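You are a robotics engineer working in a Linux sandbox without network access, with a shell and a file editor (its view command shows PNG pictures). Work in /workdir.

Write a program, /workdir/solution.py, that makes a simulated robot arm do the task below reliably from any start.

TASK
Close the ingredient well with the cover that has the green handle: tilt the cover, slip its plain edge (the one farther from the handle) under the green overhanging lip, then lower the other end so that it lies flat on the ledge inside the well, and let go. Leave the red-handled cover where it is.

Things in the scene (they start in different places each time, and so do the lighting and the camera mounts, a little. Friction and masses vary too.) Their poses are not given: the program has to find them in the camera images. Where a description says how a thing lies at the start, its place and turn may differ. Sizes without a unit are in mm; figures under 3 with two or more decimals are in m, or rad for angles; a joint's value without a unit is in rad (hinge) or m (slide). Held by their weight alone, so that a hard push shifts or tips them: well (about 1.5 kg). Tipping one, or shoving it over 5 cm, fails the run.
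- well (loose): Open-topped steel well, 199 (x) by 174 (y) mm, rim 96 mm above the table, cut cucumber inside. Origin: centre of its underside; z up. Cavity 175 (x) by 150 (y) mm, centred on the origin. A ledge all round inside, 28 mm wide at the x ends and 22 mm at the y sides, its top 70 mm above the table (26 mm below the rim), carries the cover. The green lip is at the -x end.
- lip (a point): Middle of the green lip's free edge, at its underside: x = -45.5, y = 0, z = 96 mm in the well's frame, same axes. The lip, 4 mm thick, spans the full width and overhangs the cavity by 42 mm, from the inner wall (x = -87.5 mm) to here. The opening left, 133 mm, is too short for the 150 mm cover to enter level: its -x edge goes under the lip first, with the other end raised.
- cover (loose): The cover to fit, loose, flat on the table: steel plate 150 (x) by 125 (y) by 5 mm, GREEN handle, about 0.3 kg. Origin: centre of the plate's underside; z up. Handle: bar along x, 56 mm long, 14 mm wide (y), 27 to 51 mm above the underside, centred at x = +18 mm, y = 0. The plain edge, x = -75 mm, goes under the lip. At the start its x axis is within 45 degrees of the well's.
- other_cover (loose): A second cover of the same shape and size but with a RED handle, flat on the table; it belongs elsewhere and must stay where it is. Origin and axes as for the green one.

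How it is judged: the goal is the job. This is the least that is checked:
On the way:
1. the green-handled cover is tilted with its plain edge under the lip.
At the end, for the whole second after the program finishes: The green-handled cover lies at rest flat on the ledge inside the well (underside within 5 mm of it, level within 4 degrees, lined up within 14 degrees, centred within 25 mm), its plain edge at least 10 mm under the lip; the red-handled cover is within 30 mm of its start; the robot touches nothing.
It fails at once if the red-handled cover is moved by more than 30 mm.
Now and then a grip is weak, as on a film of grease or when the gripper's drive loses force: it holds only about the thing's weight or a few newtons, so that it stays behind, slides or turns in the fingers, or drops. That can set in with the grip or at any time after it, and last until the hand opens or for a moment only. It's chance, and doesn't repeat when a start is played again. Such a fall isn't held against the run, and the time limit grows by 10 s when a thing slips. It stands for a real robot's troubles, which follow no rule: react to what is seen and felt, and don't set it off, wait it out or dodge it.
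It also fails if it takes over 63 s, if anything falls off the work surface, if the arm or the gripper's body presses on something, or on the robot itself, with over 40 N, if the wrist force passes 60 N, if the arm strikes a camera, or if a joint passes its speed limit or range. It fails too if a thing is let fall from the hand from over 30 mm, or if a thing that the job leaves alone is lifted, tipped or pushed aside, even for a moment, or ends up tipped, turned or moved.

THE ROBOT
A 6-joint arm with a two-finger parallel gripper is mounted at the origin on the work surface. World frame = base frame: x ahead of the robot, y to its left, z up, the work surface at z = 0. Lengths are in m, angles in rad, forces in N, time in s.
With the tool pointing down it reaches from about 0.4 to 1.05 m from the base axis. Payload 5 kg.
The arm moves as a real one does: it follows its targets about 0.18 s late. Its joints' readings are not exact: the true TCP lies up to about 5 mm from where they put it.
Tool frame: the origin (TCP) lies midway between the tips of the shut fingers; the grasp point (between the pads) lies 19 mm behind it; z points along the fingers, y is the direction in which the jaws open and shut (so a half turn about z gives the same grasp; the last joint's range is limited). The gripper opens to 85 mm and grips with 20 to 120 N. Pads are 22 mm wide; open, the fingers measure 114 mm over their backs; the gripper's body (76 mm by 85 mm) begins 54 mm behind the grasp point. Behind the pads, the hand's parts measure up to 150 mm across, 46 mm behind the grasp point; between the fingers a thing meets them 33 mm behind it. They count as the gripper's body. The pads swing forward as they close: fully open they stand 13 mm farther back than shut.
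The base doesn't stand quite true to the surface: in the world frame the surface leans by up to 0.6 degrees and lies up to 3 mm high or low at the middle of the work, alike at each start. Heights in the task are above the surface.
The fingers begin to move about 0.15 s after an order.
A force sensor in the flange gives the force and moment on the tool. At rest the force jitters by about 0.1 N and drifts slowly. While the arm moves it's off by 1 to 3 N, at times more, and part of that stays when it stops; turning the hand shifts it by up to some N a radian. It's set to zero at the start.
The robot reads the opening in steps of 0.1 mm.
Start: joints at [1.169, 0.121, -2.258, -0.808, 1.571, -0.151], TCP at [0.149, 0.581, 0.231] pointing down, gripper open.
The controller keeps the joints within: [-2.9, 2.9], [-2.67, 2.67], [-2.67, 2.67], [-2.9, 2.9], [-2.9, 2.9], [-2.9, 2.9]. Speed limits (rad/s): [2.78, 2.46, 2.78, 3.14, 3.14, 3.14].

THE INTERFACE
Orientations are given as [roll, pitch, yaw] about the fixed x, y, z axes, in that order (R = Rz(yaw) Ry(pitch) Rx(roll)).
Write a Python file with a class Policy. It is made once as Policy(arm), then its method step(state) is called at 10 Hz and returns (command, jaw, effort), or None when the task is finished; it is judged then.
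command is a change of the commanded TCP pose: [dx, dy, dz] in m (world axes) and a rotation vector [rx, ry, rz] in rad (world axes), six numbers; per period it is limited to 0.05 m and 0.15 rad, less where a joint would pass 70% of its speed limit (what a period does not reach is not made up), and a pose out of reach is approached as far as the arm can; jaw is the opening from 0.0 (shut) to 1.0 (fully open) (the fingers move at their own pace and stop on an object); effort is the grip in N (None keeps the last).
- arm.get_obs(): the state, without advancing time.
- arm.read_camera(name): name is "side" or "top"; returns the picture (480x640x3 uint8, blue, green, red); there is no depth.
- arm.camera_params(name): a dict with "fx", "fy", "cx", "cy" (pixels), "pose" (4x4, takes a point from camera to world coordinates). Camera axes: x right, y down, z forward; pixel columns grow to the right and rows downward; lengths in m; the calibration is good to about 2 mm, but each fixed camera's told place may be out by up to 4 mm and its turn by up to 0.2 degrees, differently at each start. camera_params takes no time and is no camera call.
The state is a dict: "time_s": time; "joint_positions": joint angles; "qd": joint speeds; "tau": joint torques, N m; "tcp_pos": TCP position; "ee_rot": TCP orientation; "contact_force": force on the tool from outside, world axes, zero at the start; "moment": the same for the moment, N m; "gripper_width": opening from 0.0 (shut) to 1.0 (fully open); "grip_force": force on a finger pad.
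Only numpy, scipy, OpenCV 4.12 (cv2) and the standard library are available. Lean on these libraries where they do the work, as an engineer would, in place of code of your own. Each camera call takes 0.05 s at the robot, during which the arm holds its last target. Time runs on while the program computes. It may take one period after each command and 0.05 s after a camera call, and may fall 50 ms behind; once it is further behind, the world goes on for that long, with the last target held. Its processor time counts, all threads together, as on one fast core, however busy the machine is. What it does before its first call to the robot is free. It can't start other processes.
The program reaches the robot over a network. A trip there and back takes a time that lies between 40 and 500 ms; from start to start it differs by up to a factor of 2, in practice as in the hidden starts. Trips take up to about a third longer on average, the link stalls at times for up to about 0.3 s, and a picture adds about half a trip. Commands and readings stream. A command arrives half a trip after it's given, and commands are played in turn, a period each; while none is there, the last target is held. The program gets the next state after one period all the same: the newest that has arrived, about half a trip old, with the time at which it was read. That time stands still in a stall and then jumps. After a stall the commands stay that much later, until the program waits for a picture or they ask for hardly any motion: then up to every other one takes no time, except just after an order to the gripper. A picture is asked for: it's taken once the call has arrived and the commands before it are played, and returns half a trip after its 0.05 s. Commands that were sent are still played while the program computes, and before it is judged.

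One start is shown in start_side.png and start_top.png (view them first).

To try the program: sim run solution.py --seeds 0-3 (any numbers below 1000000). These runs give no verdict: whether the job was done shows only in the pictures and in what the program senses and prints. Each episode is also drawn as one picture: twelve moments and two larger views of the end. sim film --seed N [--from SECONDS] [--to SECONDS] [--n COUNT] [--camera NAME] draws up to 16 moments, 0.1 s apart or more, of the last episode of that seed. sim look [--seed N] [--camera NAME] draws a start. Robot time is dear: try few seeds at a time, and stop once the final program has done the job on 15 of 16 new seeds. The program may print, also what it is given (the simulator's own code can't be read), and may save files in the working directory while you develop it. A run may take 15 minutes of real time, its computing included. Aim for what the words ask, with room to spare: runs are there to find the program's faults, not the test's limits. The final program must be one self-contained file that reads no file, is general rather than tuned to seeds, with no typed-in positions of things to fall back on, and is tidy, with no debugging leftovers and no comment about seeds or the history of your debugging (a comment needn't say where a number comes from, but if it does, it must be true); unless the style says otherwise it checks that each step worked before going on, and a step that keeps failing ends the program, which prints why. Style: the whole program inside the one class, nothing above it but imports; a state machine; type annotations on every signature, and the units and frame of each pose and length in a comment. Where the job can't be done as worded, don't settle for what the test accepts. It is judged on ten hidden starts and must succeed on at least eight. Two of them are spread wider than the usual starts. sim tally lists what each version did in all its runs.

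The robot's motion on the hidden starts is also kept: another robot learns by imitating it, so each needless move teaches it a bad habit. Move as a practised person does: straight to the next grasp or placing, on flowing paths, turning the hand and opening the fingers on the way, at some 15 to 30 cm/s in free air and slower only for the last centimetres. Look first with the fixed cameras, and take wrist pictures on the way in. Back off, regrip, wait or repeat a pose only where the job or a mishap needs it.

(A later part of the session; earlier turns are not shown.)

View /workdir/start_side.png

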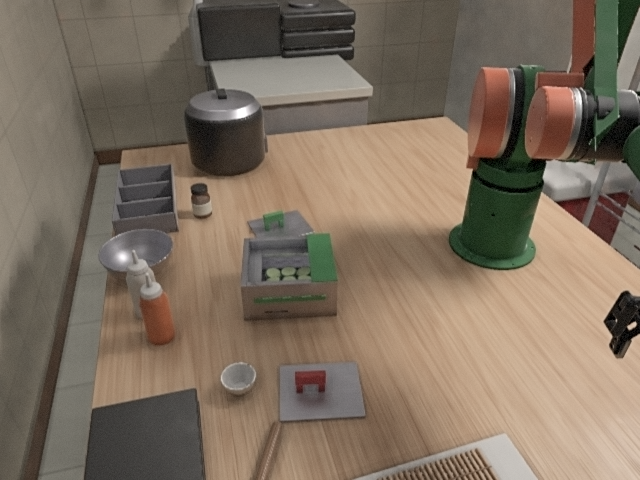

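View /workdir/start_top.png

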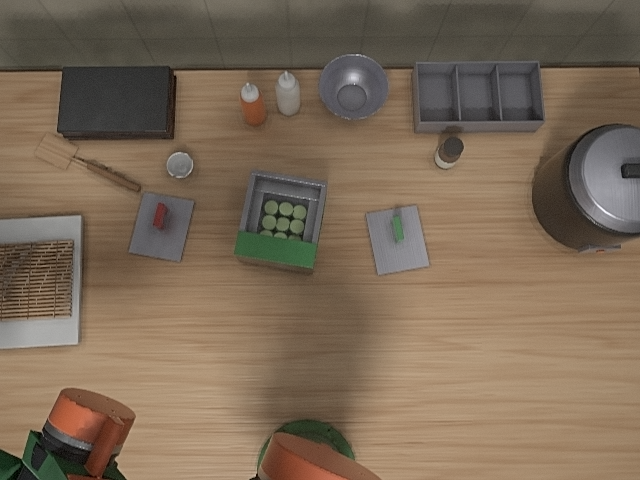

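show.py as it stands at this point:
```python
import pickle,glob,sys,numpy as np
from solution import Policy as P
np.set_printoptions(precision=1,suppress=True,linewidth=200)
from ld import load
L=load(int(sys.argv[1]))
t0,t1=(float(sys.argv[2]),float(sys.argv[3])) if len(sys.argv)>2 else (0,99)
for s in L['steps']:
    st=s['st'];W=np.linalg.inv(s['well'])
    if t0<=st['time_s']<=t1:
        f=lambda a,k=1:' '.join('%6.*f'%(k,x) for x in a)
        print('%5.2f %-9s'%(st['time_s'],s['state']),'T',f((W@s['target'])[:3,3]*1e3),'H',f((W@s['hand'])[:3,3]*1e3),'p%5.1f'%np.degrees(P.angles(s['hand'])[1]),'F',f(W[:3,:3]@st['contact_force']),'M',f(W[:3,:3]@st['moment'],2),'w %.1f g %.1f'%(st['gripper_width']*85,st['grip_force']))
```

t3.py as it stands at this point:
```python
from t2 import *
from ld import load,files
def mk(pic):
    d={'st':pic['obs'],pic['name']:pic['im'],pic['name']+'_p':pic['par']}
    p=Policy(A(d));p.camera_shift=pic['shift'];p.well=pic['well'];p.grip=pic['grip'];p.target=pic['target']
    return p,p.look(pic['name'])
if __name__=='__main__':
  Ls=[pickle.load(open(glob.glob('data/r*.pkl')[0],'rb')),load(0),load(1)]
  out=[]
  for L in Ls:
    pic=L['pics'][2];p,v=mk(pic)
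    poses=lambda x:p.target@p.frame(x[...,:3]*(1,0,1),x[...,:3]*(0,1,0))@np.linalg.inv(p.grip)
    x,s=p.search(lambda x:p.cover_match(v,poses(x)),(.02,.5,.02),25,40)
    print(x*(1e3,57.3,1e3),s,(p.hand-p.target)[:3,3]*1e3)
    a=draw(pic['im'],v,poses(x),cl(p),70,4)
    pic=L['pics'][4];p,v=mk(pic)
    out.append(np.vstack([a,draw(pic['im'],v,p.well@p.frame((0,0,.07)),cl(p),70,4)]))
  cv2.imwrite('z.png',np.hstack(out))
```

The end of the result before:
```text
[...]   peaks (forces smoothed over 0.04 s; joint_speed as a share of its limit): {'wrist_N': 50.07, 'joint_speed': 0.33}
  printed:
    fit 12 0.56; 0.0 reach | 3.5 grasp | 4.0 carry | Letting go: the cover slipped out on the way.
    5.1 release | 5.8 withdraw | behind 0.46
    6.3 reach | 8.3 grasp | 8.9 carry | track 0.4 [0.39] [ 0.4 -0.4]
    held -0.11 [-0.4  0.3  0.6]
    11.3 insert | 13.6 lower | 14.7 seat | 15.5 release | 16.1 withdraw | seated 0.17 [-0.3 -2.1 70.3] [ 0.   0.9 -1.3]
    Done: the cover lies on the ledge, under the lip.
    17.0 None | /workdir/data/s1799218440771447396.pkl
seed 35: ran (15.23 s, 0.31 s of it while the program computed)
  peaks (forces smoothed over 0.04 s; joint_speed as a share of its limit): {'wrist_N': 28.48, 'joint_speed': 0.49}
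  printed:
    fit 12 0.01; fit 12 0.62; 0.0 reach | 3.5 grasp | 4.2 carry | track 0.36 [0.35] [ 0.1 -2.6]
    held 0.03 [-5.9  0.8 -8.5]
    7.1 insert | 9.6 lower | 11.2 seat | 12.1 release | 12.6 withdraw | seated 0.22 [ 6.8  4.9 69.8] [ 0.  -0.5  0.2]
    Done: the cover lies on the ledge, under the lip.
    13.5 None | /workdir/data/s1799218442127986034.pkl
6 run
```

```bash
cd /workdir; python3 show.py -2 3.5 10 | cut -c1-140; python3 show.py -2 13.3 16.2; cat > t9.py <<'E'
from t3 import *
import io,contextlib
def pairs():
    for d in D: yield d,None
    for i in range(len(files())):
        P=load(i)['pics']
        if len(P)>2:
            c=[q for q in P if q['state']=='carry']
            yield {'st':P[0]['obs'],'top':P[0]['im'],'top_p':P[0]['par'],'side':P[1]['im'],'side_p':P[1]['par']},(c[0] if c else None)
def wm(self,view,wells):
    hx,hy=self.WELL_HALF
    lines=np.concatenate([self.rectangle(-hx,self.LIP_X,hy,self.LIP_TOP),self.rectangle(self.LIP_X,hx,hy,self.RIM_Z)[:3],self.rectangle(self.LIP_X,*self.CAVITY_HALF,self.RIM_Z)[:3]])
    lip = np.array([[x, y, self.LIP_TOP] for x in (-0.092, -0.053) for y in np.linspace(-0.08, 0.08, 5)])
    return self.edge_match(view, wells, lines) + 0.5 * (self.green_match(view, wells, lip) - 1)
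class P2(Policy): well_match=wm
if __name__=='__main__':
  for d,c in pairs():
    s=''
    for K in (Policy,P2):
        p=K(A(d));top=p.look('top');side=p.look('side');p.find_well(top,side)
        s+=' z %5.1f shift %s m %.2f %.2f'%(p.well[2,3]*1e3,' '.join('%5.1f'%x for x in p.camera_shift['side']*1e3),p.well_match(top,p.well[None])[0],p.well_match(side,p.well[None])[0])
        if c:
            p.arm.d=dict(d,side=c['im']);w,m=p.fit_well(p.look('side'),p.well,.03);s+=' trk %5.1f'%(p.in_well(w)[1,3]*1e3)
        s+=' |'
    print(s)
E
python3 t9.py
```

```text
 3.58 grasp     T  -41.0  332.4   37.1 H  -37.4  331.1   46.5 p 14.3 F   -0.6    0.1    0.2 M   0.04  -0.18   0.02 w 44.0 g 0.0
 3.67 grasp     T  -41.0  332.4   37.1 H  -39.4  331.1   40.4 p 14.4 F   -0.2   -0.1   -0.5 M   0.04  -0.17   0.00 w 44.0 g 0.0
 3.77 grasp     T  -41.0  332.4   37.1 H  -41.1  331.4   36.4 p 14.5 F   -0.0    0.5   -0.5 M   0.04  -0.16   0.02 w 44.0 g 0.0
 3.88 grasp     T  -41.0  332.4   37.1 H  -40.9  332.1   36.6 p 14.4 F   -0.5    0.6   -0.3 M   0.04  -0.17   0.02 w 29.6 g 0.0
 3.98 grasp     T  -41.0  332.4   37.1 H  -40.4  332.5   37.7 p 14.2 F   -2.9    8.2   -0.6 M   1.21   0.23  -0.36 w 15.8 g 3.2
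 4.05 carry     T  -41.0  332.4   38.5 H  -40.2  332.7   38.4 p 14.2 F   -0.4    0.5   -3.4 M   0.07  -0.32   0.01 w 13.6 g 25.2
 4.17 carry     T  -41.0  332.4   44.3 H  -40.5  332.7   38.4 p 14.2 F   -0.7    0.6   -3.4 M   0.08  -0.32   0.01 w 13.6 g 25.2
 4.28 carry     T  -41.0  332.4   56.1 H  -40.5  332.7   38.3 p 14.2 F   -0.3    0.2    2.6 M  -0.06  -0.08   0.02 w 13.6 g 25.5
 4.31 carry     T  -41.0  332.4   73.8 H  -40.5  332.7   38.3 p 14.2 F    0.4    0.8    2.1 M   0.03  -0.23   0.01 w 13.6 g 25.6
 4.31 carry     T  -41.0  332.4   97.2 H  -40.5  332.7   38.3 p 14.2 F    0.4    0.8    2.1 M   0.03  -0.23   0.01 w 13.6 g 25.6
 4.55 carry     T  -40.7  331.4  123.8 H  -42.2  331.9   40.0 p 14.5 F   -0.8    0.7   -3.1 M   0.07  -0.22   0.01 w 13.6 g 23.4
 4.68 carry     T  -38.5  323.9  149.5 H  -40.4  332.7   45.2 p 14.2 F   -0.5    0.0   -1.7 M   0.02  -0.24   0.02 w 13.6 g 19.5
 4.77 carry     T  -33.2  305.7  168.7 H  -41.0  332.4   46.6 p 14.3 F   -0.2    0.4   -2.6 M   0.08  -0.29   0.00 w 13.6 g 19.5
 4.88 carry     T  -26.0  281.1  177.7 H  -43.5  331.4   53.0 p 14.9 F   -1.2    0.5   -3.7 M   0.13  -0.24   0.00 w 13.5 g 19.5
 4.97 carry     T  -18.6  255.1  180.7 H  -44.1  331.2   66.7 p 15.0 F   -1.3   -0.1   -2.6 M   0.04  -0.22   0.02 w 13.0 g 19.4
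 5.08 release   T  -18.6  255.1  180.7 H  -43.4  331.4   91.2 p 14.9 F   -0.2    1.0   -1.0 M   0.06  -0.19   0.02 w 0.5 g 0.0
 5.17 release   T  -18.6  255.1  180.7 H  -42.6  330.2  117.6 p 14.5 F    0.6    0.8   -0.5 M   0.08  -0.17   0.02 w 0.0 g 0.0
 5.28 release   T  -18.6  255.1  180.7 H  -38.0  323.8  145.0 p 13.6 F   -0.8    1.3   -1.0 M   0.09  -0.13   0.01 w 0.0 g 0.0
 5.38 release   T  -18.6  255.1  180.7 H  -29.6  307.5  169.3 p 12.0 F   -0.6    2.0    1.8 M   0.07  -0.14   0.00 w 0.0 g 0.0
 5.48 release   T  -18.6  255.1  180.7 H  -23.2  284.9  180.5 p 10.6 F    0.8   -0.3    1.9 M   0.01  -0.14   0.01 w 0.0 g 0.0
 5.58 release   T  -18.6  255.1  180.7 H  -20.6  266.7  182.7 p 10.1 F   -0.6    0.5    0.4 M  -0.07  -0.13   0.03 w 0.6 g 0.0
 5.67 release   T  -18.6  255.1  180.7 H  -20.0  258.2  181.2 p 10.1 F   -0.4   -0.0    0.2 M  -0.04  -0.12   0.02 w 14.4 g 0.0
 5.78 withdraw  T  -18.4  255.2  181.7 H  -19.6  256.8  179.4 p 10.2 F   -0.5    0.8    0.1 M   0.04  -0.12   0.01 w 30.6 g 0.0
 5.88 withdraw  T  -17.6  255.3  186.5 H  -19.7  256.7  178.7 p 10.2 F   -0.4    0.7    0.0 M   0.04  -0.13   0.01 w 43.7 g 0.0
 5.97 withdraw  T  -16.3  255.6  194.2 H  -19.4  256.5  179.1 p 10.2 F   -0.3    0.4   -0.1 M   0.03  -0.12   0.01 w 44.0 g 0.0
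 6.05 withdraw  T  -15.5  255.7  199.0 H  -19.0  256.3  179.7 p 10.1 F   -0.7    0.8    0.2 M   0.02  -0.12   0.00 w 44.0 g 0.0
 6.15 withdraw  T  -15.3  255.7  200.0 H  -18.5  255.9  180.6 p 10.0 F    0.1    0.6   -0.5 M   0.01  -0.12  -0.00 w 44.0 g 0.0
 6.28 reach     T  -15.5  257.3  200.0 H  -18.2  255.5  181.3 p  9.9 F   -0.2    0.7   -0.1 M   0.03  -0.12   0.02 w 44.0 g 0.0
 6.83 reach     T  -15.9  262.2  199.8 H  -14.5  256.0  201.6 p  9.7 F   -0.4    0.8   -0.0 M   0.02  -0.13   0.01 w 44.0 g 0.0
 6.93 reach     T  -17.0  271.9  198.6 H  -15.2  255.8  200.4 p  9.9 F   -0.6    0.7   -0.5 M   0.02  -0.12  -0.01 w 44.0 g 0.0
 7.03 reach     T  -18.7  286.4  194.4 H  -15.6  255.7  199.5 p 10.0 F    0.2    0.6   -0.5 M   0.00  -0.14   0.01 w 44.0 g 0.0
 7.12 reach     T  -21.3  303.5  183.9 H  -16.0  256.8  199.1 p 10.2 F   -0.3    0.0   -0.3 M  -0.01  -0.13   0.02 w 44.0 g 0.0
 7.21 reach     T  -24.4  318.4  165.4 H  -16.0  260.3  199.4 p 10.3 F   -0.1   -0.4   -0.4 M   0.01  -0.12   0.01 w 44.0 g 0.0
 7.33 reach     T  -27.4  327.5  142.4 H  -16.6  271.9  199.0 p 10.8 F   -0.2    0.1   -0.3 M  -0.01  -0.13   0.02 w 44.0 g 0.0
 7.42 reach     T  -30.0  331.8  117.9 H  -17.2  283.4  196.4 p 11.2 F   -0.2    0.2    0.8 M   0.01  -0.14   0.02 w 44.0 g 0.0
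 7.53 reach     T  -32.1  332.8   95.8 H  -19.3  302.0  185.8 p 12.1 F   -1.6    0.1    1.7 M   0.02  -0.13   0.01 w 44.0 g 0.0
 7.63 reach     T  -33.7  332.6   78.6 H  -21.6  316.5  169.5 p 12.8 F   -0.9    0.7    1.6 M   0.07  -0.17   0.02 w 44.0 g 0.0
 7.73 reach     T  -34.9  332.3   66.7 H  -24.7  326.4  147.2 p 13.5 F   -1.8    1.2    1.5 M   0.08  -0.15  -0.01 w 44.0 g 0.0
 7.83 reach     T  -36.6  331.9   58.1 H  -27.2  331.6  125.5 p 14.0 F   -1.3    0.2    0.2 M   0.07  -0.17  -0.00 w 44.0 g 0.0
 7.93 reach     T  -38.7  331.4   49.9 H  -30.3  333.7  101.3 p 14.3 F    0.7    1.4    0.1 M   0.08  -0.18  -0.00 w 44.0 g 0.0
 8.03 reach     T  -40.6  331.0   42.0 H  -33.0  333.7   83.5 p 14.6 F    0.2    1.1   -0.2 M   0.05  -0.18   0.02 w 44.0 g 0.0
 8.10 reach     T  -41.8  330.7   37.0 H  -34.7  333.3   72.1 p 14.7 F   -0.2    0.5    0.7 M   0.07  -0.18   0.03 w 44.0 g 0.0
 8.23 reach     T  -42.1  330.6   35.9 H  -36.6  333.0   58.3 p 14.6 F   -1.8   -0.3   -0.7 M   0.06  -0.18   0.03 w 44.0 g 0.0
 8.32 grasp     T  -42.1  330.6   35.9 H  -37.7  332.9   51.3 p 14.5 F   -0.4    1.0   -0.1 M   0.05  -0.17   0.01 w 44.0 g 0.0
 8.43 grasp     T  -42.1  330.6   37.1 H  -39.6  332.3   43.8 p 14.4 F   -1.3    1.1    1.0 M   0.07  -0.17   0.02 w 44.0 g 0.0
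 8.50 grasp     T  -42.1  330.6   37.1 H  -41.2  331.6   39.8 p 14.4 F   -1.3    0.5    0.3 M   0.03  -0.17   0.01 w 44.0 g 0.0
 8.63 grasp     T  -42.1  330.6   37.1 H  -42.9  331.0   35.9 p 14.5 F   -1.0    0.6   -0.3 M   0.05  -0.17   0.01 w 44.0 g 0.0
 8.72 grasp     T  -42.1  330.6   37.1 H  -42.4  331.2   36.4 p 14.4 F   -0.8    1.3   -0.3 M   0.05  -0.18   0.02 w 32.0 g 0.0
 8.82 grasp     T  -42.1  330.6   37.1 H  -41.8  331.3   37.4 p 14.3 F   -0.5    1.0    0.3 M   0.05  -0.17   0.01 w 18.4 g 0.0
 8.92 carry     T  -42.1  330.6   38.5 H  -41.5  331.3   38.3 p 14.2 F   -0.8    0.6   -3.1 M   0.08  -0.32   0.02 w 13.6 g 25.4
 9.03 carry     T  -42.1  330.6   44.3 H  -41.6  331.0   38.3 p 14.2 F   -0.9    0.5   -3.1 M   0.08  -0.33   0.03 w 13.6 g 25.4
 9.10 carry     T  -42.1  330.6   56.0 H  -41.6  331.0   38.2 p 14.2 F   -1.0    0.8   -3.2 M   0.08  -0.33   0.02 w 13.6 g 25.4
 9.23 carry     T  -42.1  330.6   73.7 H  -41.8  330.8   38.0 p 14.3 F   -0.8    1.4   -2.7 M   0.09  -0.32   0.02 w 13.6 g 25.4
 9.32 carry     T  -42.1  330.6   97.0 H  -42.7  330.4   38.0 p 14.4 F   -0.9    1.0   -3.0 M   0.10  -0.39   0.04 w 13.6 g 25.4
 9.43 carry     T  -41.8  329.6  123.5 H  -44.0  329.8   41.3 p 14.7 F   -0.5   -0.3   -5.0 M   0.07  -0.35   0.02 w 13.6 g 25.4
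 9.53 carry     T  -39.6  322.3  149.2 H  -44.3  329.7   52.1 p 14.8 F   -0.3    0.4   -3.0 M   0.08  -0.36   0.01 w 13.6 g 25.4
 9.63 carry     T  -34.3  304.3  168.5 H  -44.0  329.8   68.6 p 14.8 F   -0.4    0.1   -2.5 M   0.09  -0.36   0.02 w 13.6 g 25.4
 9.72 carry     T  -27.0  279.8  177.6 H  -43.7  329.8   88.4 p 14.7 F    0.4    1.0   -5.0 M   0.10  -0.37   0.01 w 13.6 g 25.4
 9.82 carry     T  -19.5  254.0  180.7 H  -43.6  328.6  111.2 p 14.6 F    1.4    1.4   -4.0 M   0.12  -0.31   0.00 w 13.6 g 25.4
 9.93 carry     T  -12.0  228.1  182.9 H  -39.8  322.9  140.5 p 13.8 F   -2.0    2.3   -3.1 M   0.16  -0.26  -0.01 w 13.6 g 25.4
13.39 insert    T    4.4   -0.0  121.0 H    7.4   -0.1  131.8 p  1.0 F    0.3    0.8   -2.8 M  -0.00  -0.01  -0.01 w 13.6 g 25.3
13.50 insert    T    4.4   -0.0  121.0 H    5.9   -0.1  129.0 p  1.2 F    0.8    0.8   -3.2 M  -0.03  -0.04  -0.01 w 13.6 g 25.3
13.59 lower     T    4.7   -0.0  120.6 H    5.1   -0.1  125.7 p  1.3 F    1.8    1.0    3.5 M  -0.15   0.22   0.01 w 13.6 g 26.3
13.69 lower     T    5.6   -0.0  119.4 H    4.3    0.1  122.1 p  1.5 F    1.5    1.5    2.6 M  -0.14   0.25   0.01 w 13.6 g 26.1
13.77 lower     T    6.7    0.0  118.2 H    3.9    0.2  120.4 p  1.6 F    1.1    0.8    1.8 M  -0.17   0.30   0.01 w 13.6 g 26.1
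13.89 lower     T    7.8   -0.0  116.9 H    3.9    0.1  120.1 p  1.6 F   -0.1    1.2    0.6 M  -0.11   0.37  -0.01 w 13.6 g 25.9
13.98 lower     T    8.8   -0.0  115.6 H    3.3    0.1  119.6 p  1.8 F    0.8    1.5    1.5 M  -0.16   0.26   0.01 w 13.6 g 26.1
14.10 lower     T    9.9   -0.0  114.3 H    3.8   -0.1  118.5 p  2.5 F   -0.7    2.0    1.1 M  -0.15   0.42  -0.01 w 13.6 g 25.9
14.20 lower     T   10.9   -0.0  113.0 H    6.0   -0.3  118.3 p  3.0 F    0.1    0.2   -2.6 M  -0.05  -0.03  -0.01 w 13.6 g 25.3
14.29 lower     T   12.0   -0.0  111.7 H    7.7   -0.2  117.7 p  3.6 F    0.3    0.6   -3.2 M  -0.00  -0.11   0.00 w 13.6 g 25.2
14.38 lower     T   13.0    0.0  110.4 H    8.6   -0.1  116.5 p  4.3 F   -0.1    0.9   -2.3 M  -0.05  -0.02  -0.00 w 13.6 g 25.3
14.50 lower     T   14.0   -0.0  109.3 H    9.7   -0.0  114.8 p  5.2 F   -0.5    0.8    0.6 M  -0.11   0.31  -0.00 w 13.6 g 25.7
14.60 lower     T   14.3   -0.0  108.9 H   10.8   -0.0  113.5 p  5.9 F   -0.8    0.2    1.9 M  -0.13   0.49  -0.01 w 13.6 g 26.0
14.69 seat      T   14.3   -0.0  108.5 H   11.8   -0.0  112.3 p  6.6 F   -1.5    1.0    2.1 M  -0.14   0.51  -0.01 w 13.6 g 26.0
14.77 seat      T   14.3   -0.0  108.1 H   12.6   -0.0  111.4 p  7.2 F   -1.0    0.9    1.2 M  -0.17   0.46  -0.00 w 13.6 g 25.9
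14.90 seat      T   14.3   -0.0  107.7 H   14.0   -0.0  110.1 p  8.0 F   -0.6    1.2    1.1 M  -0.15   0.36  -0.01 w 13.6 g 25.9
15.00 seat      T   14.3   -0.0  107.3 H   14.7   -0.1  109.7 p  8.3 F   -0.0    0.9    0.6 M  -0.14   0.32  -0.01 w 13.6 g 25.9
15.09 seat      T   14.3   -0.0  106.9 H   14.7   -0.1  109.5 p  8.4 F    0.8    0.8    2.0 M  -0.15   0.17   0.01 w 13.6 g 26.0
15.20 seat      T   14.3   -0.0  106.5 H   14.4   -0.0  109.1 p  8.4 F    1.0    0.7    2.3 M  -0.17   0.16   0.02 w 13.6 g 26.1
15.21 seat      T   14.3   -0.0  106.1 H   14.4   -0.0  109.0 p  8.4 F    0.9    0.6    2.1 M  -0.17   0.18   0.02 w 13.6 g 26.0
15.21 seat      T   14.3   -0.0  105.7 H   14.4   -0.0  109.0 p  8.4 F    0.9    0.6    2.1 M  -0.17   0.18   0.02 w 13.6 g 26.0
15.50 release   T   14.3   -0.0  108.7 H   15.6   -0.4  108.7 p  8.3 F   -6.2    2.7   36.7 M   0.14   2.20  -0.06 w 13.6 g 30.9
15.60 release   T   14.3   -0.0  108.7 H   15.7   -0.4  108.7 p  8.3 F   -6.1    3.5   36.3 M   0.30   2.20  -0.06 w 13.6 g 30.8
15.70 release   T   14.3   -0.0  108.7 H   15.8   -0.5  108.7 p  8.3 F   -6.3    2.5   37.0 M   0.07   2.20  -0.05 w 13.6 g 31.0
15.79 release   T   14.3   -0.0  108.7 H   16.0   -0.5  108.6 p  8.2 F   -7.8    3.2   43.1 M   0.29   2.55  -0.06 w 13.6 g 31.8
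15.88 release   T   14.3   -0.0  108.7 H   16.4   -0.6  108.6 p  8.2 F   -8.1    3.6   48.0 M   0.32   2.69  -0.07 w 13.6 g 32.6
16.00 release   T   14.3   -0.0  108.7 H   15.7   -0.4  108.1 p  8.3 F   -0.2    0.9   -0.3 M   0.02  -0.08  -0.00 w 17.1 g 0.0
16.08 withdraw  T   14.5   -0.0  109.9 H   14.6   -0.1  107.7 p  8.6 F   -0.5    0.7   -0.5 M  -0.02  -0.09   0.01 w 29.3 g 0.0
16.17 withdraw  T   15.3    0.0  115.6 H   15.0   -0.3  108.7 p  8.5 F    0.0    1.0    0.1 M  -0.01  -0.11   0.00 w 41.7 g 0.0
 z  -2.9 shift  -0.8  -1.9   2.6 m 0.58 0.43 | z  -2.6 shift  -0.9  -1.6   2.2 m 0.49 0.36 |
 z  -1.1 shift  -1.6  -0.3   0.6 m 0.58 0.51 | z  -1.3 shift  -1.9  -0.4   0.7 m 0.53 0.43 |
 z  -1.9 shift  -1.5  -0.8   1.6 m 0.57 0.47 | z  -1.8 shift  -1.4  -0.8   1.5 m 0.50 0.41 |
 z  -2.3 shift  -0.8  -1.4   2.0 m 0.58 0.49 | z  -2.2 shift  -1.7  -1.0   1.7 m 0.55 0.42 |
 z  -2.5 shift  -1.5  -1.4   1.8 m 0.56 0.49 | z  -2.2 shift  -1.7  -1.2   1.5 m 0.46 0.40 |
 z  -1.9 shift  -1.5  -0.8   1.6 m 0.56 0.45 | z  -2.3 shift  -1.4  -1.1   2.0 m 0.53 0.38 |
 z  -1.7 shift   0.2  -1.3   1.6 m 0.55 0.51 | z  -1.8 shift  -0.1  -1.2   1.7 m 0.48 0.41 |
 z  -3.3 shift   0.1  -2.3   3.5 m 0.59 0.46 | z  -3.6 shift  -0.1  -2.4   3.8 m 0.52 0.40 |
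 z  -2.1 shift  -1.9  -0.9   1.5 m 0.63 0.51 | z  -2.0 shift  -1.7  -0.9   1.5 m 0.61 0.43 |
 z  -0.1 shift  -0.5   0.1  -0.0 m 0.60 0.48 | z  -0.1 shift  -0.7   0.2  -0.1 m 0.53 0.41 |
 z  -1.9 shift  -1.5  -0.8   1.6 m 0.56 0.45 trk  -0.0 | z  -2.3 shift  -1.4  -1.1   2.0 m 0.53 0.38 trk   0.4 |
 z  -2.3 shift  -0.7  -1.5   2.1 m 0.58 0.49 trk  -1.3 | z  -2.2 shift  -1.6  -1.0   1.8 m 0.55 0.43 trk   2.1 |
 z  -0.0 shift   1.4  -0.6   0.2 m 0.57 0.52 trk  -0.2 | z  -0.2 shift   1.3  -0.7   0.3 m 0.52 0.43 trk  -0.2 |
 z  -0.7 shift  -2.6   0.3  -0.2 m 0.60 0.37 trk   0.8 | z  -0.6 shift  -2.5   0.4  -0.3 m 0.52 0.36 trk   0.6 |
 z  -2.0 shift  -5.6   0.6   1.0 m 0.61 0.35 trk  -0.4 | z  -1.9 shift  -6.1   0.9   0.7 m 0.56 0.29 trk   0.9 |
 z  -2.8 shift  -3.3  -0.8   2.0 m 0.58 0.39 trk  -0.1 | z  -3.0 shift  -3.9  -0.7   2.0 m 0.50 0.33 trk   1.5 |
 z  -0.0 shift   1.4  -0.6   0.2 m 0.57 0.52 trk  -0.2 | z  -0.2 shift   1.3  -0.7   0.3 m 0.52 0.43 trk  -0.3 |
 z  -2.0 shift  -5.6   0.6   1.0 m 0.61 0.35 trk   4.0 | z  -1.9 shift  -6.1   0.9   0.7 m 0.56 0.29 trk   5.1 |
 z  -2.8 shift  -3.3  -0.8   2.0 m 0.58 0.39 trk  -0.6 | z  -3.0 shift  -3.9  -0.7   2.0 m 0.50 0.33 trk   1.1 |
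 z  -0.7 shift  -2.6   0.3  -0.2 m 0.60 0.37 trk   0.6 | z  -0.6 shift  -2.5   0.4  -0.3 m 0.52 0.36 trk   0.5 |
 z  -1.9 shift  -1.2  -0.9   1.6 m 0.60 0.45 trk   1.5 | z  -2.0 shift  -1.3  -0.9   1.7 m 0.55 0.40 trk  -0.1 |
 z  -0.4 shift   3.1  -1.2   1.3 m 0.58 0.52 | z  -0.4 shift   3.2  -1.2   1.3 m 0.56 0.44 |
 z  -0.4 shift   3.1  -1.2   1.3 m 0.58 0.52 trk   1.3 | z  -0.4 shift   3.2  -1.2   1.3 m 0.56 0.44 trk   1.3 |
 z  -1.4 shift  -1.7  -0.4   1.0 m 0.57 0.40 | z  -1.3 shift  -1.8  -0.3   0.8 m 0.56 0.36 |
 z  -0.8 shift  -3.3   0.6   0.1 m 0.56 0.46 trk  -6.2 | z  -1.0 shift  -3.5   0.5   0.3 m 0.50 0.41 trk   0.0 |
 z  -2.1 shift  -0.3  -1.4   2.0 m 0.61 0.51 trk   0.6 | z  -2.0 shift  -0.4  -1.3   1.9 m 0.57 0.43 trk   1.7 |
 z  -1.9 shift  -1.7  -0.7   1.6 m 0.57 0.49 trk  -8.2 | z  -1.9 shift  -1.6  -0.7   1.6 m 0.49 0.43 trk  -1.4 |
 z   1.3 shift   1.9   0.2  -0.7 m 0.60 0.45 trk  -0.8 | z   1.1 shift   1.6   0.2  -0.6 m 0.56 0.37 trk   0.3 |
 z  -1.9 shift  -4.3  -0.0   0.8 m 0.57 0.46 trk   0.2 | z  -2.0 shift  -4.5  -0.0   0.8 m 0.52 0.43 trk   0.9 |
 z  -2.1 shift   0.6  -1.7   2.2 m 0.58 0.45 trk   2.9 | z  -2.1 shift   0.1  -1.6   2.2 m 0.52 0.36 trk   3.4 |
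 z  -1.7 shift   0.5  -1.4   1.8 m 0.56 0.48 trk  -0.4 | z  -1.6 shift   0.8  -1.4   1.7 m 0.51 0.41 trk   1.0 |
 z  -1.8 shift   1.0  -1.6   2.1 m 0.52 0.45 trk  -2.6 | z  -1.9 shift   0.5  -1.5   2.1 m 0.45 0.38 trk  -0.7 |
```

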